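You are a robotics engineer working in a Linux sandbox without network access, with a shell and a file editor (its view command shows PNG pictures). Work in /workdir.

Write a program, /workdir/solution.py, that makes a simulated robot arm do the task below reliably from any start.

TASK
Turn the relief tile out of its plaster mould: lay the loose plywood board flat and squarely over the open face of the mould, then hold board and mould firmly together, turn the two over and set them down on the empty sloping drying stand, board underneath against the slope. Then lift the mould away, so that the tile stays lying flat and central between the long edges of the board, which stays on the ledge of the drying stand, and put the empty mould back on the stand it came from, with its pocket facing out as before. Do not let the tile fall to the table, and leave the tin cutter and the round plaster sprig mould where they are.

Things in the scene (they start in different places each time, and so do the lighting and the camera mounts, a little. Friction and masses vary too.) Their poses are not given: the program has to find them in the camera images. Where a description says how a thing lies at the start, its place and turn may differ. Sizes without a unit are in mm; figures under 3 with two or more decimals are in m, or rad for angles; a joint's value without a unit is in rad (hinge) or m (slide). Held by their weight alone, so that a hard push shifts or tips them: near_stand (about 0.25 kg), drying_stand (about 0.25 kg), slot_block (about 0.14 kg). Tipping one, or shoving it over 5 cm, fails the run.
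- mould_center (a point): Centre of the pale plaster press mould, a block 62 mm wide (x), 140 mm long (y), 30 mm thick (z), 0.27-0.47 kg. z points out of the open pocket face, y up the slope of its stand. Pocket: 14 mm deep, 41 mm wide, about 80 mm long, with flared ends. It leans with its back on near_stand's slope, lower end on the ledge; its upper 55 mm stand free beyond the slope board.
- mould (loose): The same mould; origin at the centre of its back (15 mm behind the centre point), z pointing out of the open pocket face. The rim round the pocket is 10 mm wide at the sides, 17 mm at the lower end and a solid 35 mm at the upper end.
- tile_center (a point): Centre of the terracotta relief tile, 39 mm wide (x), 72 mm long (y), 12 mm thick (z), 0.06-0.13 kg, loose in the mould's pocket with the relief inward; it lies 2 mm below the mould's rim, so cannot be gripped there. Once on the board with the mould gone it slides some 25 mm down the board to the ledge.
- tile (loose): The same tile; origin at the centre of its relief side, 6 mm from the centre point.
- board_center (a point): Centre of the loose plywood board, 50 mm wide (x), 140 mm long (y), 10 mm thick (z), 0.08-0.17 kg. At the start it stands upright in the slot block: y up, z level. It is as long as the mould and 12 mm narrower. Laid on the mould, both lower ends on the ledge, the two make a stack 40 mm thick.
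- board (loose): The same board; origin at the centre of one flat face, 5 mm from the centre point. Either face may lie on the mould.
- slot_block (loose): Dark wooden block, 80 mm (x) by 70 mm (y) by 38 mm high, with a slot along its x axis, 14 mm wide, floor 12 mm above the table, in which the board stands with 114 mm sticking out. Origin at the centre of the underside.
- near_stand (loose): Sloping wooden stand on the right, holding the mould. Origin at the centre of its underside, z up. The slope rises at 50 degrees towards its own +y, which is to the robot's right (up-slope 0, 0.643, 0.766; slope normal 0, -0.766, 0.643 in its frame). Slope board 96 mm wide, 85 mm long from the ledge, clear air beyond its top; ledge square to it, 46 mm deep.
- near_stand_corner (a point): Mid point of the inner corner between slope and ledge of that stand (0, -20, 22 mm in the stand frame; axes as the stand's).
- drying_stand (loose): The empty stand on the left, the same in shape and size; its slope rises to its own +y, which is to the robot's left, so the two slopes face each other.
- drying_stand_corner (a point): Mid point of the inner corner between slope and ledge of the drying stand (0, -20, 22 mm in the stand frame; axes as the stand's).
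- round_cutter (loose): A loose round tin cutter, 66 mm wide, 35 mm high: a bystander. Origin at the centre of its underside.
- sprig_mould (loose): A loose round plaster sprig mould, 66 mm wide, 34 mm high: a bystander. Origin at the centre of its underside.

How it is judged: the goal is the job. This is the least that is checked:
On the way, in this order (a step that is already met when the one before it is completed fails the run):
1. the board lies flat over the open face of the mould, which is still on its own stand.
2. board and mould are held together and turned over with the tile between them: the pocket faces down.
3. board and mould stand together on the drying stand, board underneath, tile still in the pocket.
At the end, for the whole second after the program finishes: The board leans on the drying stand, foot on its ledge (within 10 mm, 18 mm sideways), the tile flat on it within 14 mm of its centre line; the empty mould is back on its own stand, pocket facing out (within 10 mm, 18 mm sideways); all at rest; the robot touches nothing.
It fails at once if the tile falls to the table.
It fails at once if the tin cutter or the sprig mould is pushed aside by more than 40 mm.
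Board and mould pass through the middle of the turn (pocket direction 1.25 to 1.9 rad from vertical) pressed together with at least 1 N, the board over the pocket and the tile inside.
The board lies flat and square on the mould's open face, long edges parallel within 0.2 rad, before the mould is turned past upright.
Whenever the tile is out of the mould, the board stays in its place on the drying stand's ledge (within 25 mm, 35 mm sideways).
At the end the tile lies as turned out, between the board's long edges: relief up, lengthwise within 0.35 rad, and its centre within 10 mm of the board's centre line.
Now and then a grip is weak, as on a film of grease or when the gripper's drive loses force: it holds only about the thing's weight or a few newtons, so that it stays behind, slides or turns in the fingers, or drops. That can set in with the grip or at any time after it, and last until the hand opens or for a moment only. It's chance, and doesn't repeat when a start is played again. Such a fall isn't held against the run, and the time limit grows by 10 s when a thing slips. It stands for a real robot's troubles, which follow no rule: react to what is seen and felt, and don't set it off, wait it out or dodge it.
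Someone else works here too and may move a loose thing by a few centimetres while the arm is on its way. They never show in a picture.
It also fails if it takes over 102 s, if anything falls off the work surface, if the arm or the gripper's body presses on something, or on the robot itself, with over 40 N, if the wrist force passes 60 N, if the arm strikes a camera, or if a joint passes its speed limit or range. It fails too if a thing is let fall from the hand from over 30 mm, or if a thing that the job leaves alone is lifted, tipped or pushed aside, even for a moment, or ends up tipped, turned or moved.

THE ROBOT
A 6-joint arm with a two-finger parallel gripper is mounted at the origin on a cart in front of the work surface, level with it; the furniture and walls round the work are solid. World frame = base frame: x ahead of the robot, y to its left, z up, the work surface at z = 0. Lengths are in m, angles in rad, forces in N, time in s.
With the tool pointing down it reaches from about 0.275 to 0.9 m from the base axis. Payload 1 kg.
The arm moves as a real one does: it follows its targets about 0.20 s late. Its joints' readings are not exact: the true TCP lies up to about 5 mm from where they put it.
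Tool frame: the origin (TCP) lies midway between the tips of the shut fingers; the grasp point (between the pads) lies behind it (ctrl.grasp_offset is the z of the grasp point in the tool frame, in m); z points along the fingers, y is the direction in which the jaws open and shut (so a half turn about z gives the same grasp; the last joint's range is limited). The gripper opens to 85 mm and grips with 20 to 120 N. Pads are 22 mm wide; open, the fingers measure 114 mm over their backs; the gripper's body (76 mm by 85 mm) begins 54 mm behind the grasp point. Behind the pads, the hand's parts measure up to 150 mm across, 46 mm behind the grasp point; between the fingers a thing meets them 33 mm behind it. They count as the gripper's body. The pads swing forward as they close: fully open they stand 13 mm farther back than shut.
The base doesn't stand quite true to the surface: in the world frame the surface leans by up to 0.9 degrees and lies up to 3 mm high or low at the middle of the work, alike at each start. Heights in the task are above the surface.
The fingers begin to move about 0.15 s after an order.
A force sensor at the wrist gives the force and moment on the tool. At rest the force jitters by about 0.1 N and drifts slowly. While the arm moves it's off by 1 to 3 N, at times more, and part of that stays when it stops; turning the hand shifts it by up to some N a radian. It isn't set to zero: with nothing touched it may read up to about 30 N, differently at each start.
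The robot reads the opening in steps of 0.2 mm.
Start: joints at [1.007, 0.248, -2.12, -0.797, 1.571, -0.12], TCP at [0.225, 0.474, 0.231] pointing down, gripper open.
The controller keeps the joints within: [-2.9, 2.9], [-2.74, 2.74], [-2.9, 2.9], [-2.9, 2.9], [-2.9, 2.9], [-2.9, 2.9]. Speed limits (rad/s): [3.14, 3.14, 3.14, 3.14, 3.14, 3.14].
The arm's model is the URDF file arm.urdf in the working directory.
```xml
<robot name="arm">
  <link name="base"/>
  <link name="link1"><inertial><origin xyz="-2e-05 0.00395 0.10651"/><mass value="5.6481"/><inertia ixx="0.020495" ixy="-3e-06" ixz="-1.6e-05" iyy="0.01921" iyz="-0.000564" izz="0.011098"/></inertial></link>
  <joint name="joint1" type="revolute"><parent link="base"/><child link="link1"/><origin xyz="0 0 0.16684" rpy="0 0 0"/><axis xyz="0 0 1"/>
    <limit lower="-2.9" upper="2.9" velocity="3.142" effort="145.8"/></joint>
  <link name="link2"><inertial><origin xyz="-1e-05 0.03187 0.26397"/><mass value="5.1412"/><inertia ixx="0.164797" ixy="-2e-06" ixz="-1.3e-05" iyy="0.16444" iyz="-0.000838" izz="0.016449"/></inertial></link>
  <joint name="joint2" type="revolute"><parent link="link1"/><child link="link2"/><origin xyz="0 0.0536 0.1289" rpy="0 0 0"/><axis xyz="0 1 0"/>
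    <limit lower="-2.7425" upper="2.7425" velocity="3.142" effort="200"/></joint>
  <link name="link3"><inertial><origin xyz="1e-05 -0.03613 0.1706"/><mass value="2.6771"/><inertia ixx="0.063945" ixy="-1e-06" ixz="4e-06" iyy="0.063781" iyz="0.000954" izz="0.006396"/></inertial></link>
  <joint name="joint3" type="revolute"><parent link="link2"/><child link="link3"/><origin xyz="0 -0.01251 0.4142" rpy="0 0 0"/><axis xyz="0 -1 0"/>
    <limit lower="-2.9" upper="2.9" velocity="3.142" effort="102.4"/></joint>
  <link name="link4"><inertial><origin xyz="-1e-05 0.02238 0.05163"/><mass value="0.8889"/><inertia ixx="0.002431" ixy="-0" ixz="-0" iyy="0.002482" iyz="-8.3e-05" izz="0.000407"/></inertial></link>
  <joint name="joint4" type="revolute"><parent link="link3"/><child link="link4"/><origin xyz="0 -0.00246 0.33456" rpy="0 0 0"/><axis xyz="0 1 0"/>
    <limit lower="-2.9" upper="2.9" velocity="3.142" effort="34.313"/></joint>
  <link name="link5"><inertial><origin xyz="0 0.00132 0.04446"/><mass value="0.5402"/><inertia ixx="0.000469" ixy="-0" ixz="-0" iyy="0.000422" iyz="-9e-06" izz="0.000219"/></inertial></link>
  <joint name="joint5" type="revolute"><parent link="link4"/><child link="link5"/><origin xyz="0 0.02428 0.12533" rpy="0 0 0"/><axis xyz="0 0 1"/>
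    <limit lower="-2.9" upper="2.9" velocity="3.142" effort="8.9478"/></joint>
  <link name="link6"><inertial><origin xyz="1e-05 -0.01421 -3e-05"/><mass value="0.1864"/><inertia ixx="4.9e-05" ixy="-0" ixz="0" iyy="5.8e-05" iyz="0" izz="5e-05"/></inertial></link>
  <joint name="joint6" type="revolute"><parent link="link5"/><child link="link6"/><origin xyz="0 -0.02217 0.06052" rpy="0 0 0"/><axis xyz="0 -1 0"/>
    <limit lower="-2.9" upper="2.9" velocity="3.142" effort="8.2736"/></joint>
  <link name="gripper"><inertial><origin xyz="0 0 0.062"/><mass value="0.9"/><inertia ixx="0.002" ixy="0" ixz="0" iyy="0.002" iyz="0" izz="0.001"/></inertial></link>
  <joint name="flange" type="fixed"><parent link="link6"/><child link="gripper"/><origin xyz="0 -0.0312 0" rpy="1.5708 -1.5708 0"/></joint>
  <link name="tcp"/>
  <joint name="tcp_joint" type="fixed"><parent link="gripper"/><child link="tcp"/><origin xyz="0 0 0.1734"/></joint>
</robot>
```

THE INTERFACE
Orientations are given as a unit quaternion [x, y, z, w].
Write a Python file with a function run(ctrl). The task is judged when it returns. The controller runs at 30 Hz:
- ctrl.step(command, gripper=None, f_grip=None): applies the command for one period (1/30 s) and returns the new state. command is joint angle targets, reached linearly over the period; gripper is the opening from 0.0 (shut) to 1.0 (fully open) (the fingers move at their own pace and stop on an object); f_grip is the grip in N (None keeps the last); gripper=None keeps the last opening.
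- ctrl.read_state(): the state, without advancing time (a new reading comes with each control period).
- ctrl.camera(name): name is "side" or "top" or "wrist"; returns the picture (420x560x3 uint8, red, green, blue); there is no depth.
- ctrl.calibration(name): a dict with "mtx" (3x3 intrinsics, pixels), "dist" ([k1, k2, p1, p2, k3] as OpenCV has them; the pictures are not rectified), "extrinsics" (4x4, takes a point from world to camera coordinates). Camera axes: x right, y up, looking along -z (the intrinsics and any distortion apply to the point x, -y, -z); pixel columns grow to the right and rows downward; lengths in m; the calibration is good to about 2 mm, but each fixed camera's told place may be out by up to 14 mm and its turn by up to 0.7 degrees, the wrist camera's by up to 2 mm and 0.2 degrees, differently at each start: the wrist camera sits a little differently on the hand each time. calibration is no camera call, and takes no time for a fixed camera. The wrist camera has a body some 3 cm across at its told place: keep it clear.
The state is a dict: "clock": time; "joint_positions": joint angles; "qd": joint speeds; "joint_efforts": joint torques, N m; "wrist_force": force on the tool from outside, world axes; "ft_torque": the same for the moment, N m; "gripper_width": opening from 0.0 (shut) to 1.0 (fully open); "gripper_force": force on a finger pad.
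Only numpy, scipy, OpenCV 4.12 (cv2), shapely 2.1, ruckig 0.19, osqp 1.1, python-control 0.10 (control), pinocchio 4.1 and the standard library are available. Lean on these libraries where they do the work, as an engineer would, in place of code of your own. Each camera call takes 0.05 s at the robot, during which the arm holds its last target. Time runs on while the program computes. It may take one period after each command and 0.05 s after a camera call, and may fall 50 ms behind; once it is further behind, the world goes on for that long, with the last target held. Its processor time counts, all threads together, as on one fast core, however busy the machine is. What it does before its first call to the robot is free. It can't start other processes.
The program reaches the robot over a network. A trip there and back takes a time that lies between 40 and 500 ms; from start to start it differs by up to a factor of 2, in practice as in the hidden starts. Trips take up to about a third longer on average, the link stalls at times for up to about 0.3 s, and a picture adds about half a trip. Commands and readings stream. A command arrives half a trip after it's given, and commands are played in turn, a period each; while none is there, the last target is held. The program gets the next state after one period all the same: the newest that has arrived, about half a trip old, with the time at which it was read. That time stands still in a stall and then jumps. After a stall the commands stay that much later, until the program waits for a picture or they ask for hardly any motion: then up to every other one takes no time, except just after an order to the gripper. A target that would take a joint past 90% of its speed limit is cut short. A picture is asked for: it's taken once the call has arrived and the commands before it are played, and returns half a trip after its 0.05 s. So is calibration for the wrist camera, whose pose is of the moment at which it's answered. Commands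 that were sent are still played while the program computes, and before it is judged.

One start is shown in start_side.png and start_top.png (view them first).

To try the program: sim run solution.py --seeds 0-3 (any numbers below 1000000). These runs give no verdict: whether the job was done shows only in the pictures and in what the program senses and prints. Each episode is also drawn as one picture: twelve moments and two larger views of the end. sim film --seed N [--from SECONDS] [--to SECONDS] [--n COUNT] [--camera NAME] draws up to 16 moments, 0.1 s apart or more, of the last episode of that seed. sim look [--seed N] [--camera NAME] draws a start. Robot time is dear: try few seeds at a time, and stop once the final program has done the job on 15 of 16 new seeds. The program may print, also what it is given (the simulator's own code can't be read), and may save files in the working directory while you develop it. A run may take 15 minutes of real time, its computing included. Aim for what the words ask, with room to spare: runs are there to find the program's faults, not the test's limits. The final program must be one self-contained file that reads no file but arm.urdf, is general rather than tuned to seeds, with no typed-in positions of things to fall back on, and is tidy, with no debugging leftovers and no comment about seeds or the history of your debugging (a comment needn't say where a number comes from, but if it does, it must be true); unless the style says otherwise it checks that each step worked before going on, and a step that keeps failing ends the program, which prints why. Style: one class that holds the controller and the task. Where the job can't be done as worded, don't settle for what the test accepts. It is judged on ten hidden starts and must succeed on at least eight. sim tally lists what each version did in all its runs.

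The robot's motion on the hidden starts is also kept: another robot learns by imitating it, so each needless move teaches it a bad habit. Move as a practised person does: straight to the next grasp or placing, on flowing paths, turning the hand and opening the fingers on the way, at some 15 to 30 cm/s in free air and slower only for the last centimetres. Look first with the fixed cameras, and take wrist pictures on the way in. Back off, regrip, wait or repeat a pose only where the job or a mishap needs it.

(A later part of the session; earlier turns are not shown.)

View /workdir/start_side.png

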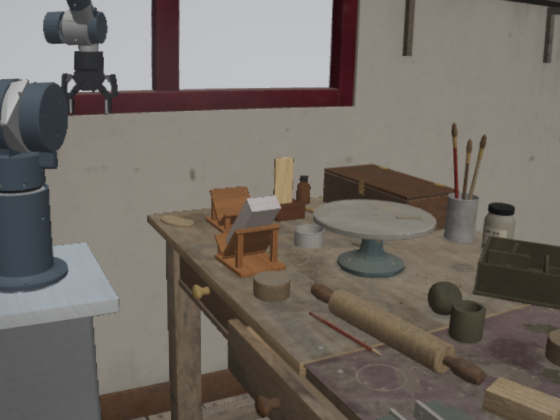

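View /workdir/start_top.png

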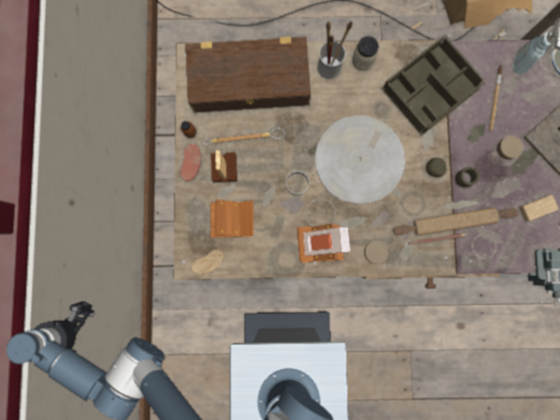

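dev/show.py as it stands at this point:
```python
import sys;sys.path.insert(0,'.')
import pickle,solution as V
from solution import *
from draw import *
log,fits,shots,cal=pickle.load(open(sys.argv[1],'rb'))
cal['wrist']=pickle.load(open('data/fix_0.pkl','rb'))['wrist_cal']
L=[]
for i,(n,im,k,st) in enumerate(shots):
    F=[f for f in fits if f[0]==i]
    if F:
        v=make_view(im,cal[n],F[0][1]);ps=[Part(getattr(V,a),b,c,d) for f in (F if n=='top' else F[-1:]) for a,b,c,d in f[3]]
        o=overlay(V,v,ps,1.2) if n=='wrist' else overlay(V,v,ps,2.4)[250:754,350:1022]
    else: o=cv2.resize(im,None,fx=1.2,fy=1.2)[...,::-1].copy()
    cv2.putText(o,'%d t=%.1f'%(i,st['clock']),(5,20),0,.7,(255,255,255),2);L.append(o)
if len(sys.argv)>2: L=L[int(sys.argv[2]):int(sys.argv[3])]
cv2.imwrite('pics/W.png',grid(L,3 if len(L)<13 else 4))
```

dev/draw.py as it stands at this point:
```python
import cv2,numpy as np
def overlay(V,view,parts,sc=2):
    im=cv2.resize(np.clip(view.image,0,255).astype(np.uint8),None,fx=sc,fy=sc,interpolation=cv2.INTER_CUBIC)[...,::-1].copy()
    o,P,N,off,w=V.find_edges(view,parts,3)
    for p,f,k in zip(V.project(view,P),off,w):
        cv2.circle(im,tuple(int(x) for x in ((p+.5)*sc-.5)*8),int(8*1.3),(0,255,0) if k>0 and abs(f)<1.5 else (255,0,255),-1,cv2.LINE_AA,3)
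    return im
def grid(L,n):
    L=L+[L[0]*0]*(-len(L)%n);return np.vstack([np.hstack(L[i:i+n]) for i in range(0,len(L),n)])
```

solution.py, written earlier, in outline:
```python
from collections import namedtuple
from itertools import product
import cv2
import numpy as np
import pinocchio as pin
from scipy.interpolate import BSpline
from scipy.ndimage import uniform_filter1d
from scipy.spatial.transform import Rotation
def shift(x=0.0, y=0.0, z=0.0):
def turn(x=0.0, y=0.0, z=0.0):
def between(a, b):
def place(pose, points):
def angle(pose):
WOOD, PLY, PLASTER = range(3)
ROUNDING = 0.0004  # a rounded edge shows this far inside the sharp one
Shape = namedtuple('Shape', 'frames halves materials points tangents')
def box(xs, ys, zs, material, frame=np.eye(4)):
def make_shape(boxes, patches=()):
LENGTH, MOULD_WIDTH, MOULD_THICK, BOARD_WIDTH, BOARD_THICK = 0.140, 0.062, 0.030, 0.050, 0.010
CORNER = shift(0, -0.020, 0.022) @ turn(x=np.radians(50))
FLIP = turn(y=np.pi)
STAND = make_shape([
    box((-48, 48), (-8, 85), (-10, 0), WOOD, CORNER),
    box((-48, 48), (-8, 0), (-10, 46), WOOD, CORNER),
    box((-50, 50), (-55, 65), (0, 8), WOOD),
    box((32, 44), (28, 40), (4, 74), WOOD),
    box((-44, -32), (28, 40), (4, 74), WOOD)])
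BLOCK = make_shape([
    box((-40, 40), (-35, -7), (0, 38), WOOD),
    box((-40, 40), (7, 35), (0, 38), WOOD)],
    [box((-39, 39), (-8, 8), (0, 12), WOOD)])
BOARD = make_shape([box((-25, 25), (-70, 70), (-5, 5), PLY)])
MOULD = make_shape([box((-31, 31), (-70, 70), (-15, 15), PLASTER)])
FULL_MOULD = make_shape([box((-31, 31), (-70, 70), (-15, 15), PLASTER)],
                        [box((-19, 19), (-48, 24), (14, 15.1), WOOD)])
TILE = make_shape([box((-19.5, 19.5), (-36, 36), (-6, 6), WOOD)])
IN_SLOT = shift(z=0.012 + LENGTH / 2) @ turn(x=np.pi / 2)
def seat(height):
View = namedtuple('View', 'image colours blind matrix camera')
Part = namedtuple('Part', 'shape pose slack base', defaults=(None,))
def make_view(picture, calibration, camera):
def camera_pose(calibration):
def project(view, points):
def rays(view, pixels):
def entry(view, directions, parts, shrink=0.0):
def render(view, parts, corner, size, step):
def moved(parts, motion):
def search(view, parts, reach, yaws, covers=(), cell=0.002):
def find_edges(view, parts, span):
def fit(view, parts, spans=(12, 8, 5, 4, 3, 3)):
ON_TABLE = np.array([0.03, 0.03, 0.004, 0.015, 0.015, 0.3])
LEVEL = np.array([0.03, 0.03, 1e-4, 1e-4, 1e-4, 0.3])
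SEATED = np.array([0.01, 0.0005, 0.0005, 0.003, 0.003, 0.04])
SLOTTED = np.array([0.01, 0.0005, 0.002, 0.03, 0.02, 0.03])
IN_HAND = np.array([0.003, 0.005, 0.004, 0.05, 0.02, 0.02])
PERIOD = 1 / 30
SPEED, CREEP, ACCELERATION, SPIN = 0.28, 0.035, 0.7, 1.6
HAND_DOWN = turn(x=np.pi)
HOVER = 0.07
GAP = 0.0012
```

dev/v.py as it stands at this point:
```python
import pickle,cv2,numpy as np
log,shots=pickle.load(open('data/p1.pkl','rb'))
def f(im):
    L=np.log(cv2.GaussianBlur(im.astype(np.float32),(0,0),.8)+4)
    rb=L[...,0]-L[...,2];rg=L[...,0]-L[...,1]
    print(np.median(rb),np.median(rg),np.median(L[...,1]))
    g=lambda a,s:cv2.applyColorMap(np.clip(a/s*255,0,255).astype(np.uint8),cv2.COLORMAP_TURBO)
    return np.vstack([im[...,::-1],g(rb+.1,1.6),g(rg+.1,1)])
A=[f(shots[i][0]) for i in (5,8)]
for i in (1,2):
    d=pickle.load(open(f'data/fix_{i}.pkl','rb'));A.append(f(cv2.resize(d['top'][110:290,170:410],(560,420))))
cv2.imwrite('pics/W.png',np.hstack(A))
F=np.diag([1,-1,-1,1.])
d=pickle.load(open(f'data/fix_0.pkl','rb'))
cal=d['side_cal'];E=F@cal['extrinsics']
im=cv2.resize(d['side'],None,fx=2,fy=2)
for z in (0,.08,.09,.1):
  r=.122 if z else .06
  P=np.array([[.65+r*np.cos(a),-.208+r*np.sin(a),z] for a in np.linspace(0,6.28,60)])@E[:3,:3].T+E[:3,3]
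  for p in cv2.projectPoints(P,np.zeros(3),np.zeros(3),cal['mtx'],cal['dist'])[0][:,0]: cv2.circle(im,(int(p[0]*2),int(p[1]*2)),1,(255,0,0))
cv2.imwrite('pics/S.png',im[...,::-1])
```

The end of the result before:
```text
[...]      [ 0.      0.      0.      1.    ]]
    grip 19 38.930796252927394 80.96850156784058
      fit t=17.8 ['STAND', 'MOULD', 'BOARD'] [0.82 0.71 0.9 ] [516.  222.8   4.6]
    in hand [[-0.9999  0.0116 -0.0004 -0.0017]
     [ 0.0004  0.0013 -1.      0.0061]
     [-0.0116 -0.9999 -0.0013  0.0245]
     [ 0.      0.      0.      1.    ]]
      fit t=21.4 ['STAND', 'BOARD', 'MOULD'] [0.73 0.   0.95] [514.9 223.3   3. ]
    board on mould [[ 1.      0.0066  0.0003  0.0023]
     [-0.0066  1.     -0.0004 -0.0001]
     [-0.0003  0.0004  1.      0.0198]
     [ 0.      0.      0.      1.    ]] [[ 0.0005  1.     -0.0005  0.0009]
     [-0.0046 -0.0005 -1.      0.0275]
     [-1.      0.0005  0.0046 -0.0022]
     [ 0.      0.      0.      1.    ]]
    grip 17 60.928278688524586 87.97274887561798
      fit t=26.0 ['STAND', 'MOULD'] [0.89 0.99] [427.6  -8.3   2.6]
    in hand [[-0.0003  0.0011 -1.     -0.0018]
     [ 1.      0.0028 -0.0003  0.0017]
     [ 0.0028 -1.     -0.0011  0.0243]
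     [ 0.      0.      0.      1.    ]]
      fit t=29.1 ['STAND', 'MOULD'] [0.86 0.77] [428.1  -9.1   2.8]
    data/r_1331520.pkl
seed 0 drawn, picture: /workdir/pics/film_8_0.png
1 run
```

```bash
cd /workdir; python dev/show.py data/r_1331520.pkl
```

View /workdir/pics/W.png

View /workdir/pics/film_8_0.png

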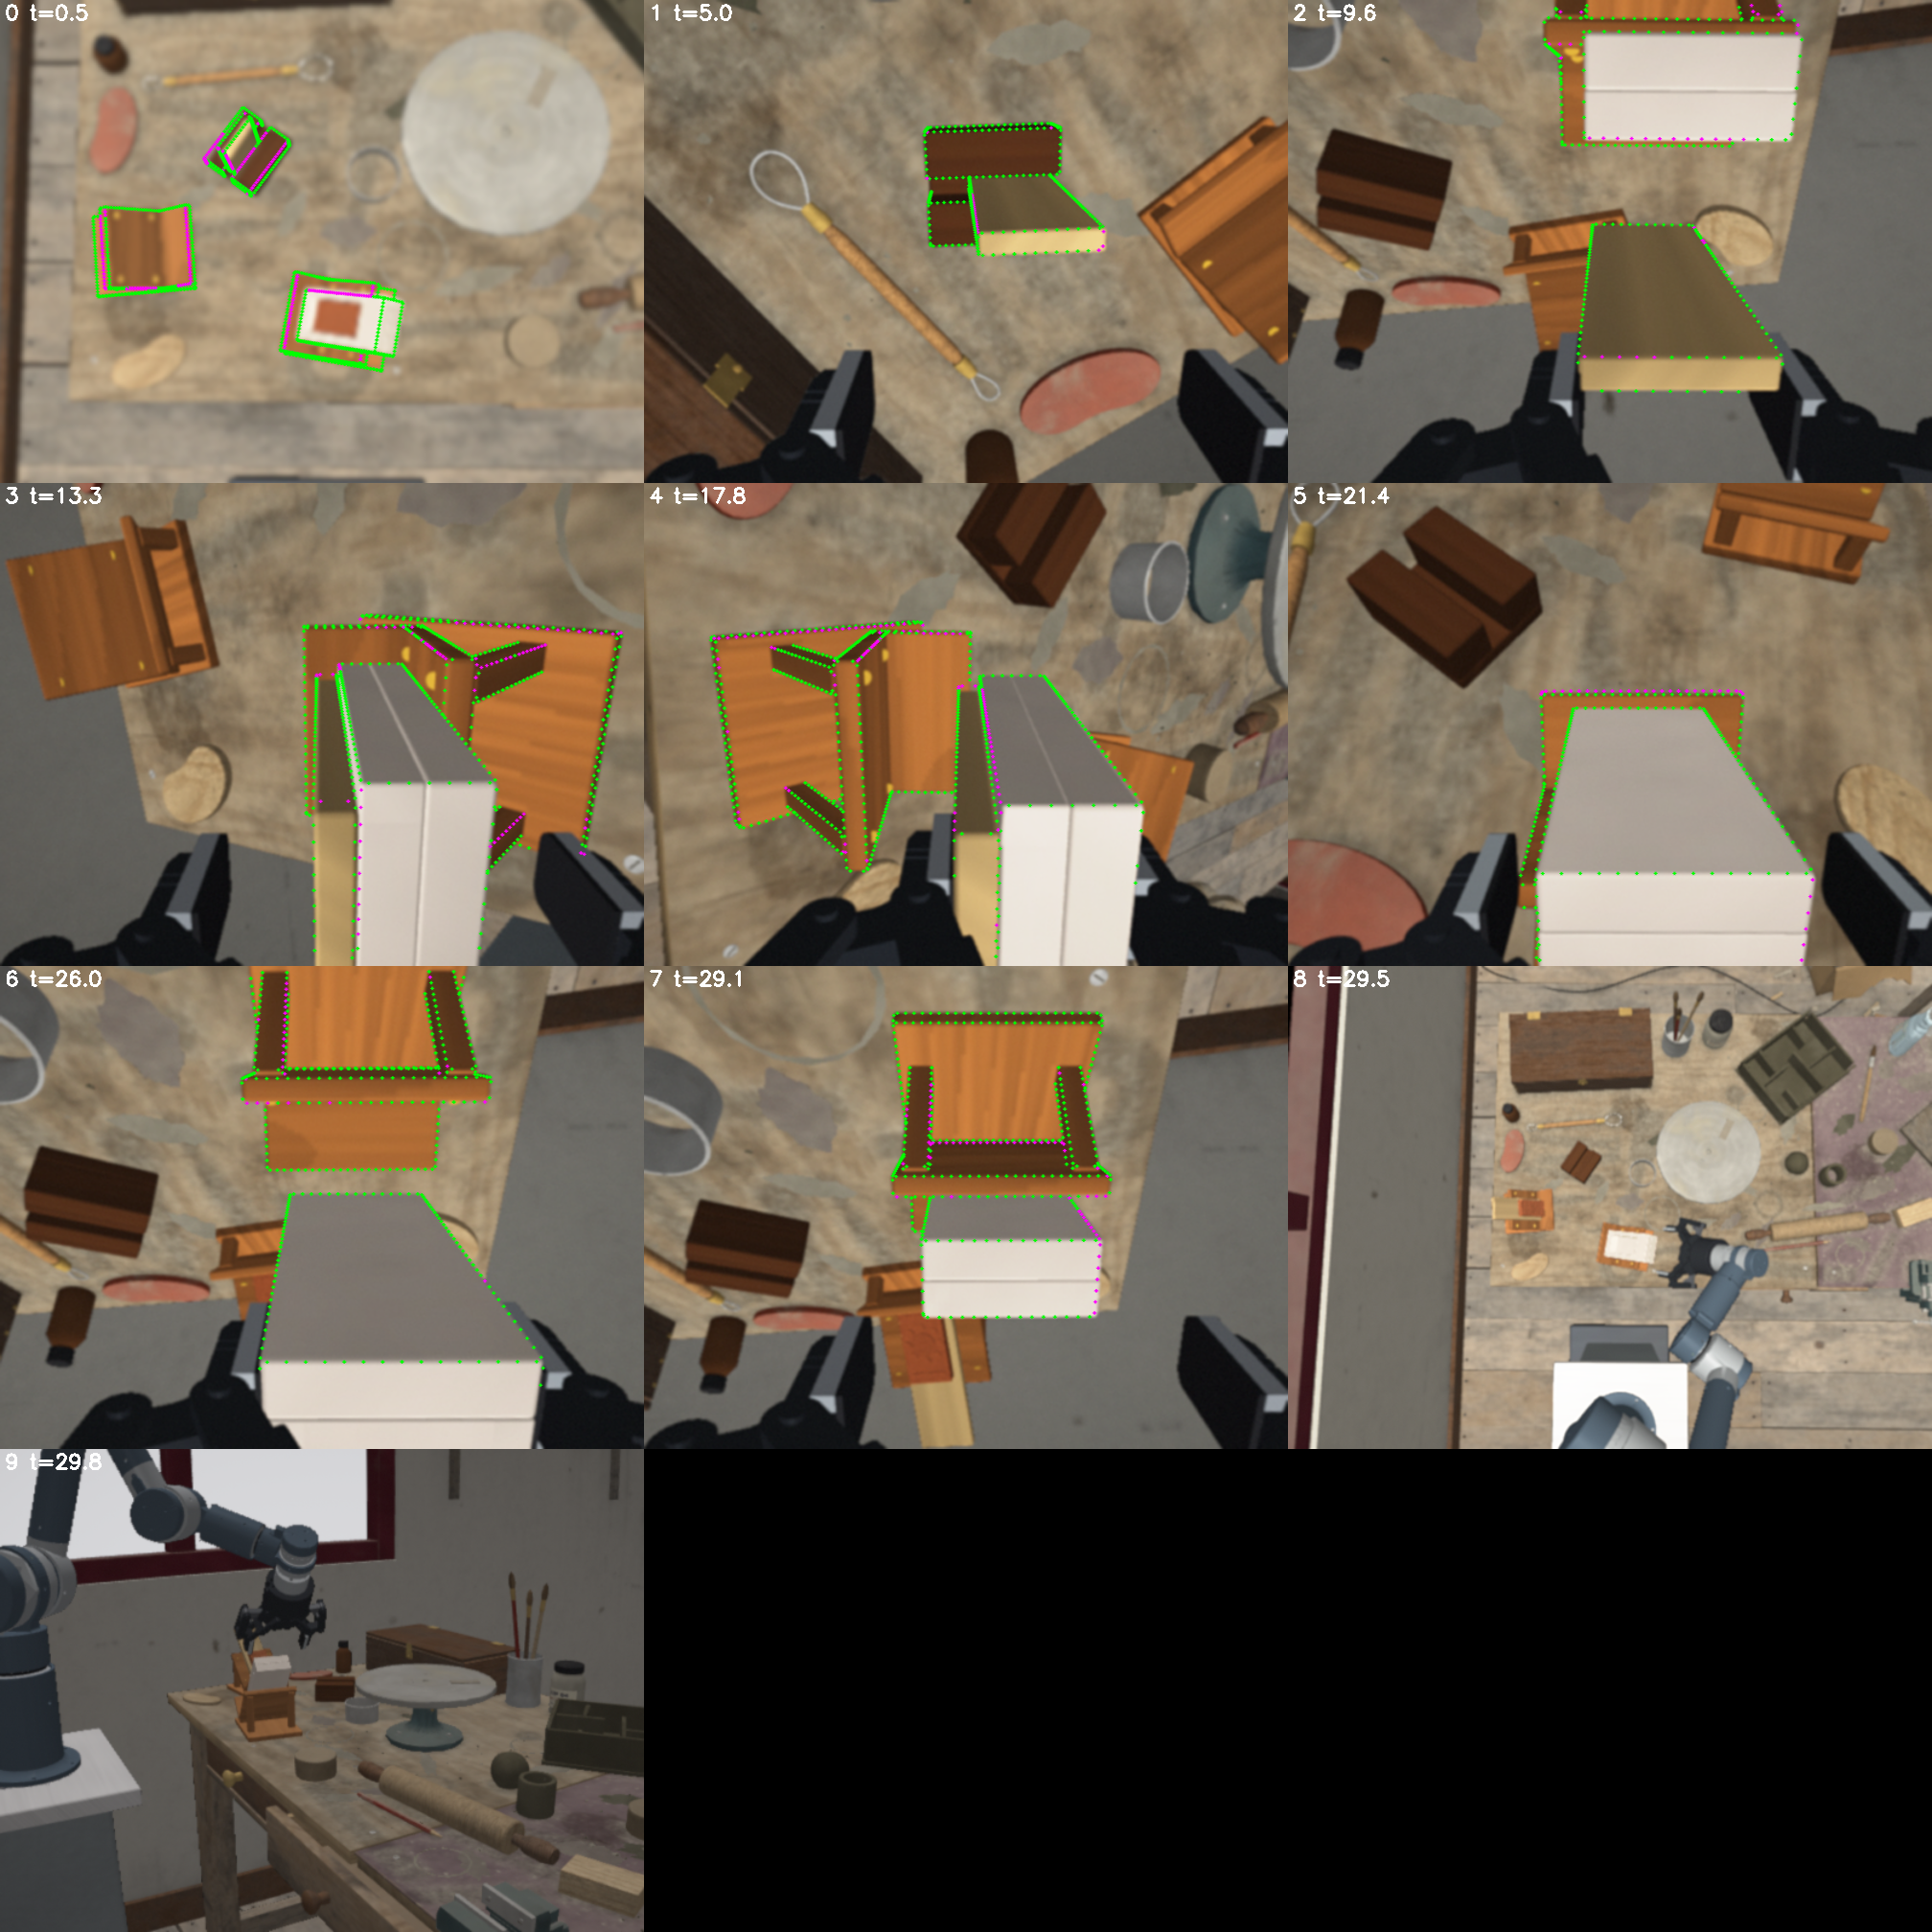

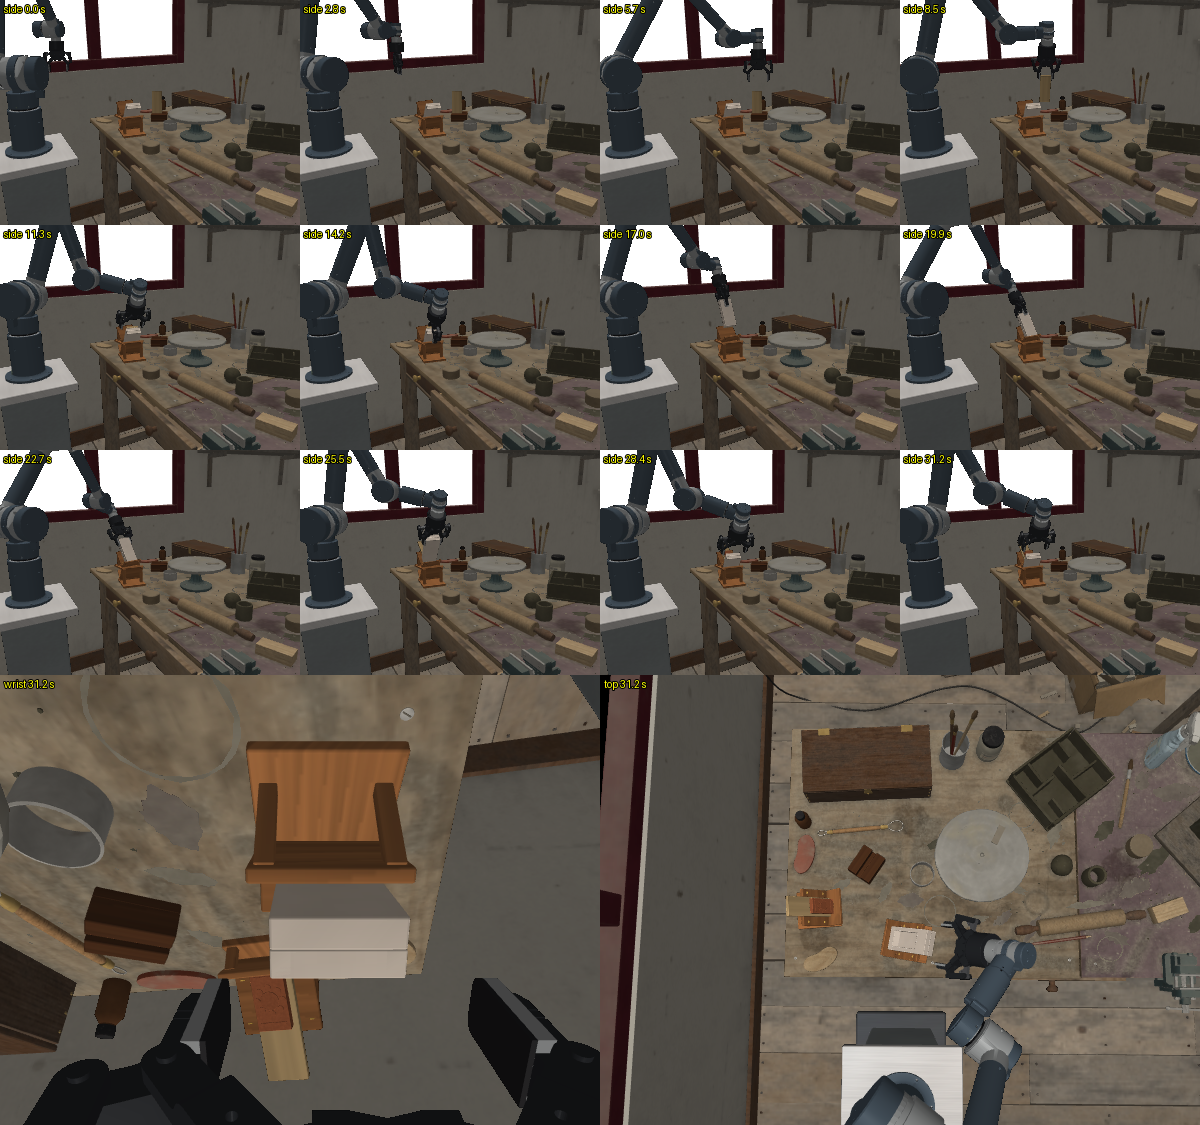

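```bash
cd /workdir; cat > dev/plot.py <<'E'
import sys,pickle,cv2,numpy as np
rows=[]
for f in sys.argv[1:]:
    log,fits,shots,cal=pickle.load(open(f,'rb'))
    t=np.array([l[3]['clock'] for l in log]);F=np.array([l[3]['wrist_force'] for l in log]);F-=F[0]
    M=np.array([l[3]['ft_torque'] for l in log]);M-=M[0]
    w=np.array([l[3]['gripper_width']*85 for l in log]);g=np.array([l[3]['gripper_force'] for l in log])
    W=2000;H=220;im=np.full((2*H,W,3),255,np.uint8);T=max(32,t[-1])
    def ln(y,lo,hi,r,c): cv2.polylines(im,[np.c_[t/T*W,r*H+H-(np.clip(y,lo,hi)-lo)/(hi-lo)*H].astype(np.int32)],0,c,1,cv2.LINE_AA)
    for s in range(int(T)+1):
        cv2.line(im,(int(s/T*W),0),(int(s/T*W),2*H),(225,)*3);cv2.putText(im,str(s),(int(s/T*W),12),0,.4,(0,0,0))
    for v in range(-15,16,5): ln(t*0+v,-15,15,0,(200,)*3)
    for i,c in enumerate([(0,0,255),(0,160,0),(255,0,0)]): ln(F[:,i],-15,15,0,c)
    ln(w,0,110,1,(0,0,0));ln(g,0,110,1,(0,120,255));cv2.putText(im,f,(40,H+20),0,.5,(0,0,0));rows.append(im)
cv2.imwrite('pics/P.png',np.vstack(rows))
E
python dev/plot.py data/r_1331520.pkl
cat > dev/v.py <<'E'
import sys;sys.path.insert(0,'.')
import pickle,solution as V
from solution import *
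from draw import *
log,fits,shots,cal=pickle.load(open('data/r_1331520.pkl','rb'))
cal['wrist']=pickle.load(open('data/fix_0.pkl','rb'))['wrist_cal']
L=[]
for i,x,y in ((2,250,0),(3,260,220),(5,300,220),(7,200,220),(1,230,80)):
    f=[f for f in fits if f[0]==i][-1];v=make_view(shots[i][1],cal['wrist'],f[1])
    print(shots[i][3]['qd'].round(3),(shots[i][3]['joint_positions']-log[shots[i][2]-1][0]).round(4))
    L.append(overlay(V,v,[Part(getattr(V,a),b,c,d) for a,b,c,d in f[3]],3.5)[int(y*3.5):,int(x*3.5):][:700,:700])
L.append(cv2.resize(shots[8][1][190:260,190:260,::-1],(700,700),interpolation=cv2.INTER_CUBIC))
cv2.imwrite('pics/W.png',grid(L,3))
E
python dev/v.py
```

View /workdir/pics/W.png

View /workdir/pics/P.png

```text
[-0.007  0.001 -0.005  0.008  0.008 -0.007] [ 0.0012 -0.0024  0.0005 -0.0006 -0.0015  0.0005]
[-0.002 -0.003 -0.004 -0.003  0.003 -0.003] [-0.0004  0.0012 -0.0015 -0.0002 -0.0003  0.0003]
[-0.007 -0.003 -0.001  0.005  0.003  0.005] [ 0.0007  0.0008 -0.0007 -0.0009 -0.0003 -0.0005]
[-0.004 -0.004  0.002  0.002 -0.004 -0.002] [ 0.0003  0.0005 -0.0006 -0.0004  0.0001  0.0001]
[ 0.003  0.007  0.011  0.009 -0.001  0.011] [ 0.0006 -0.0011 -0.0019 -0.0009  0.0003 -0.0008]
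```

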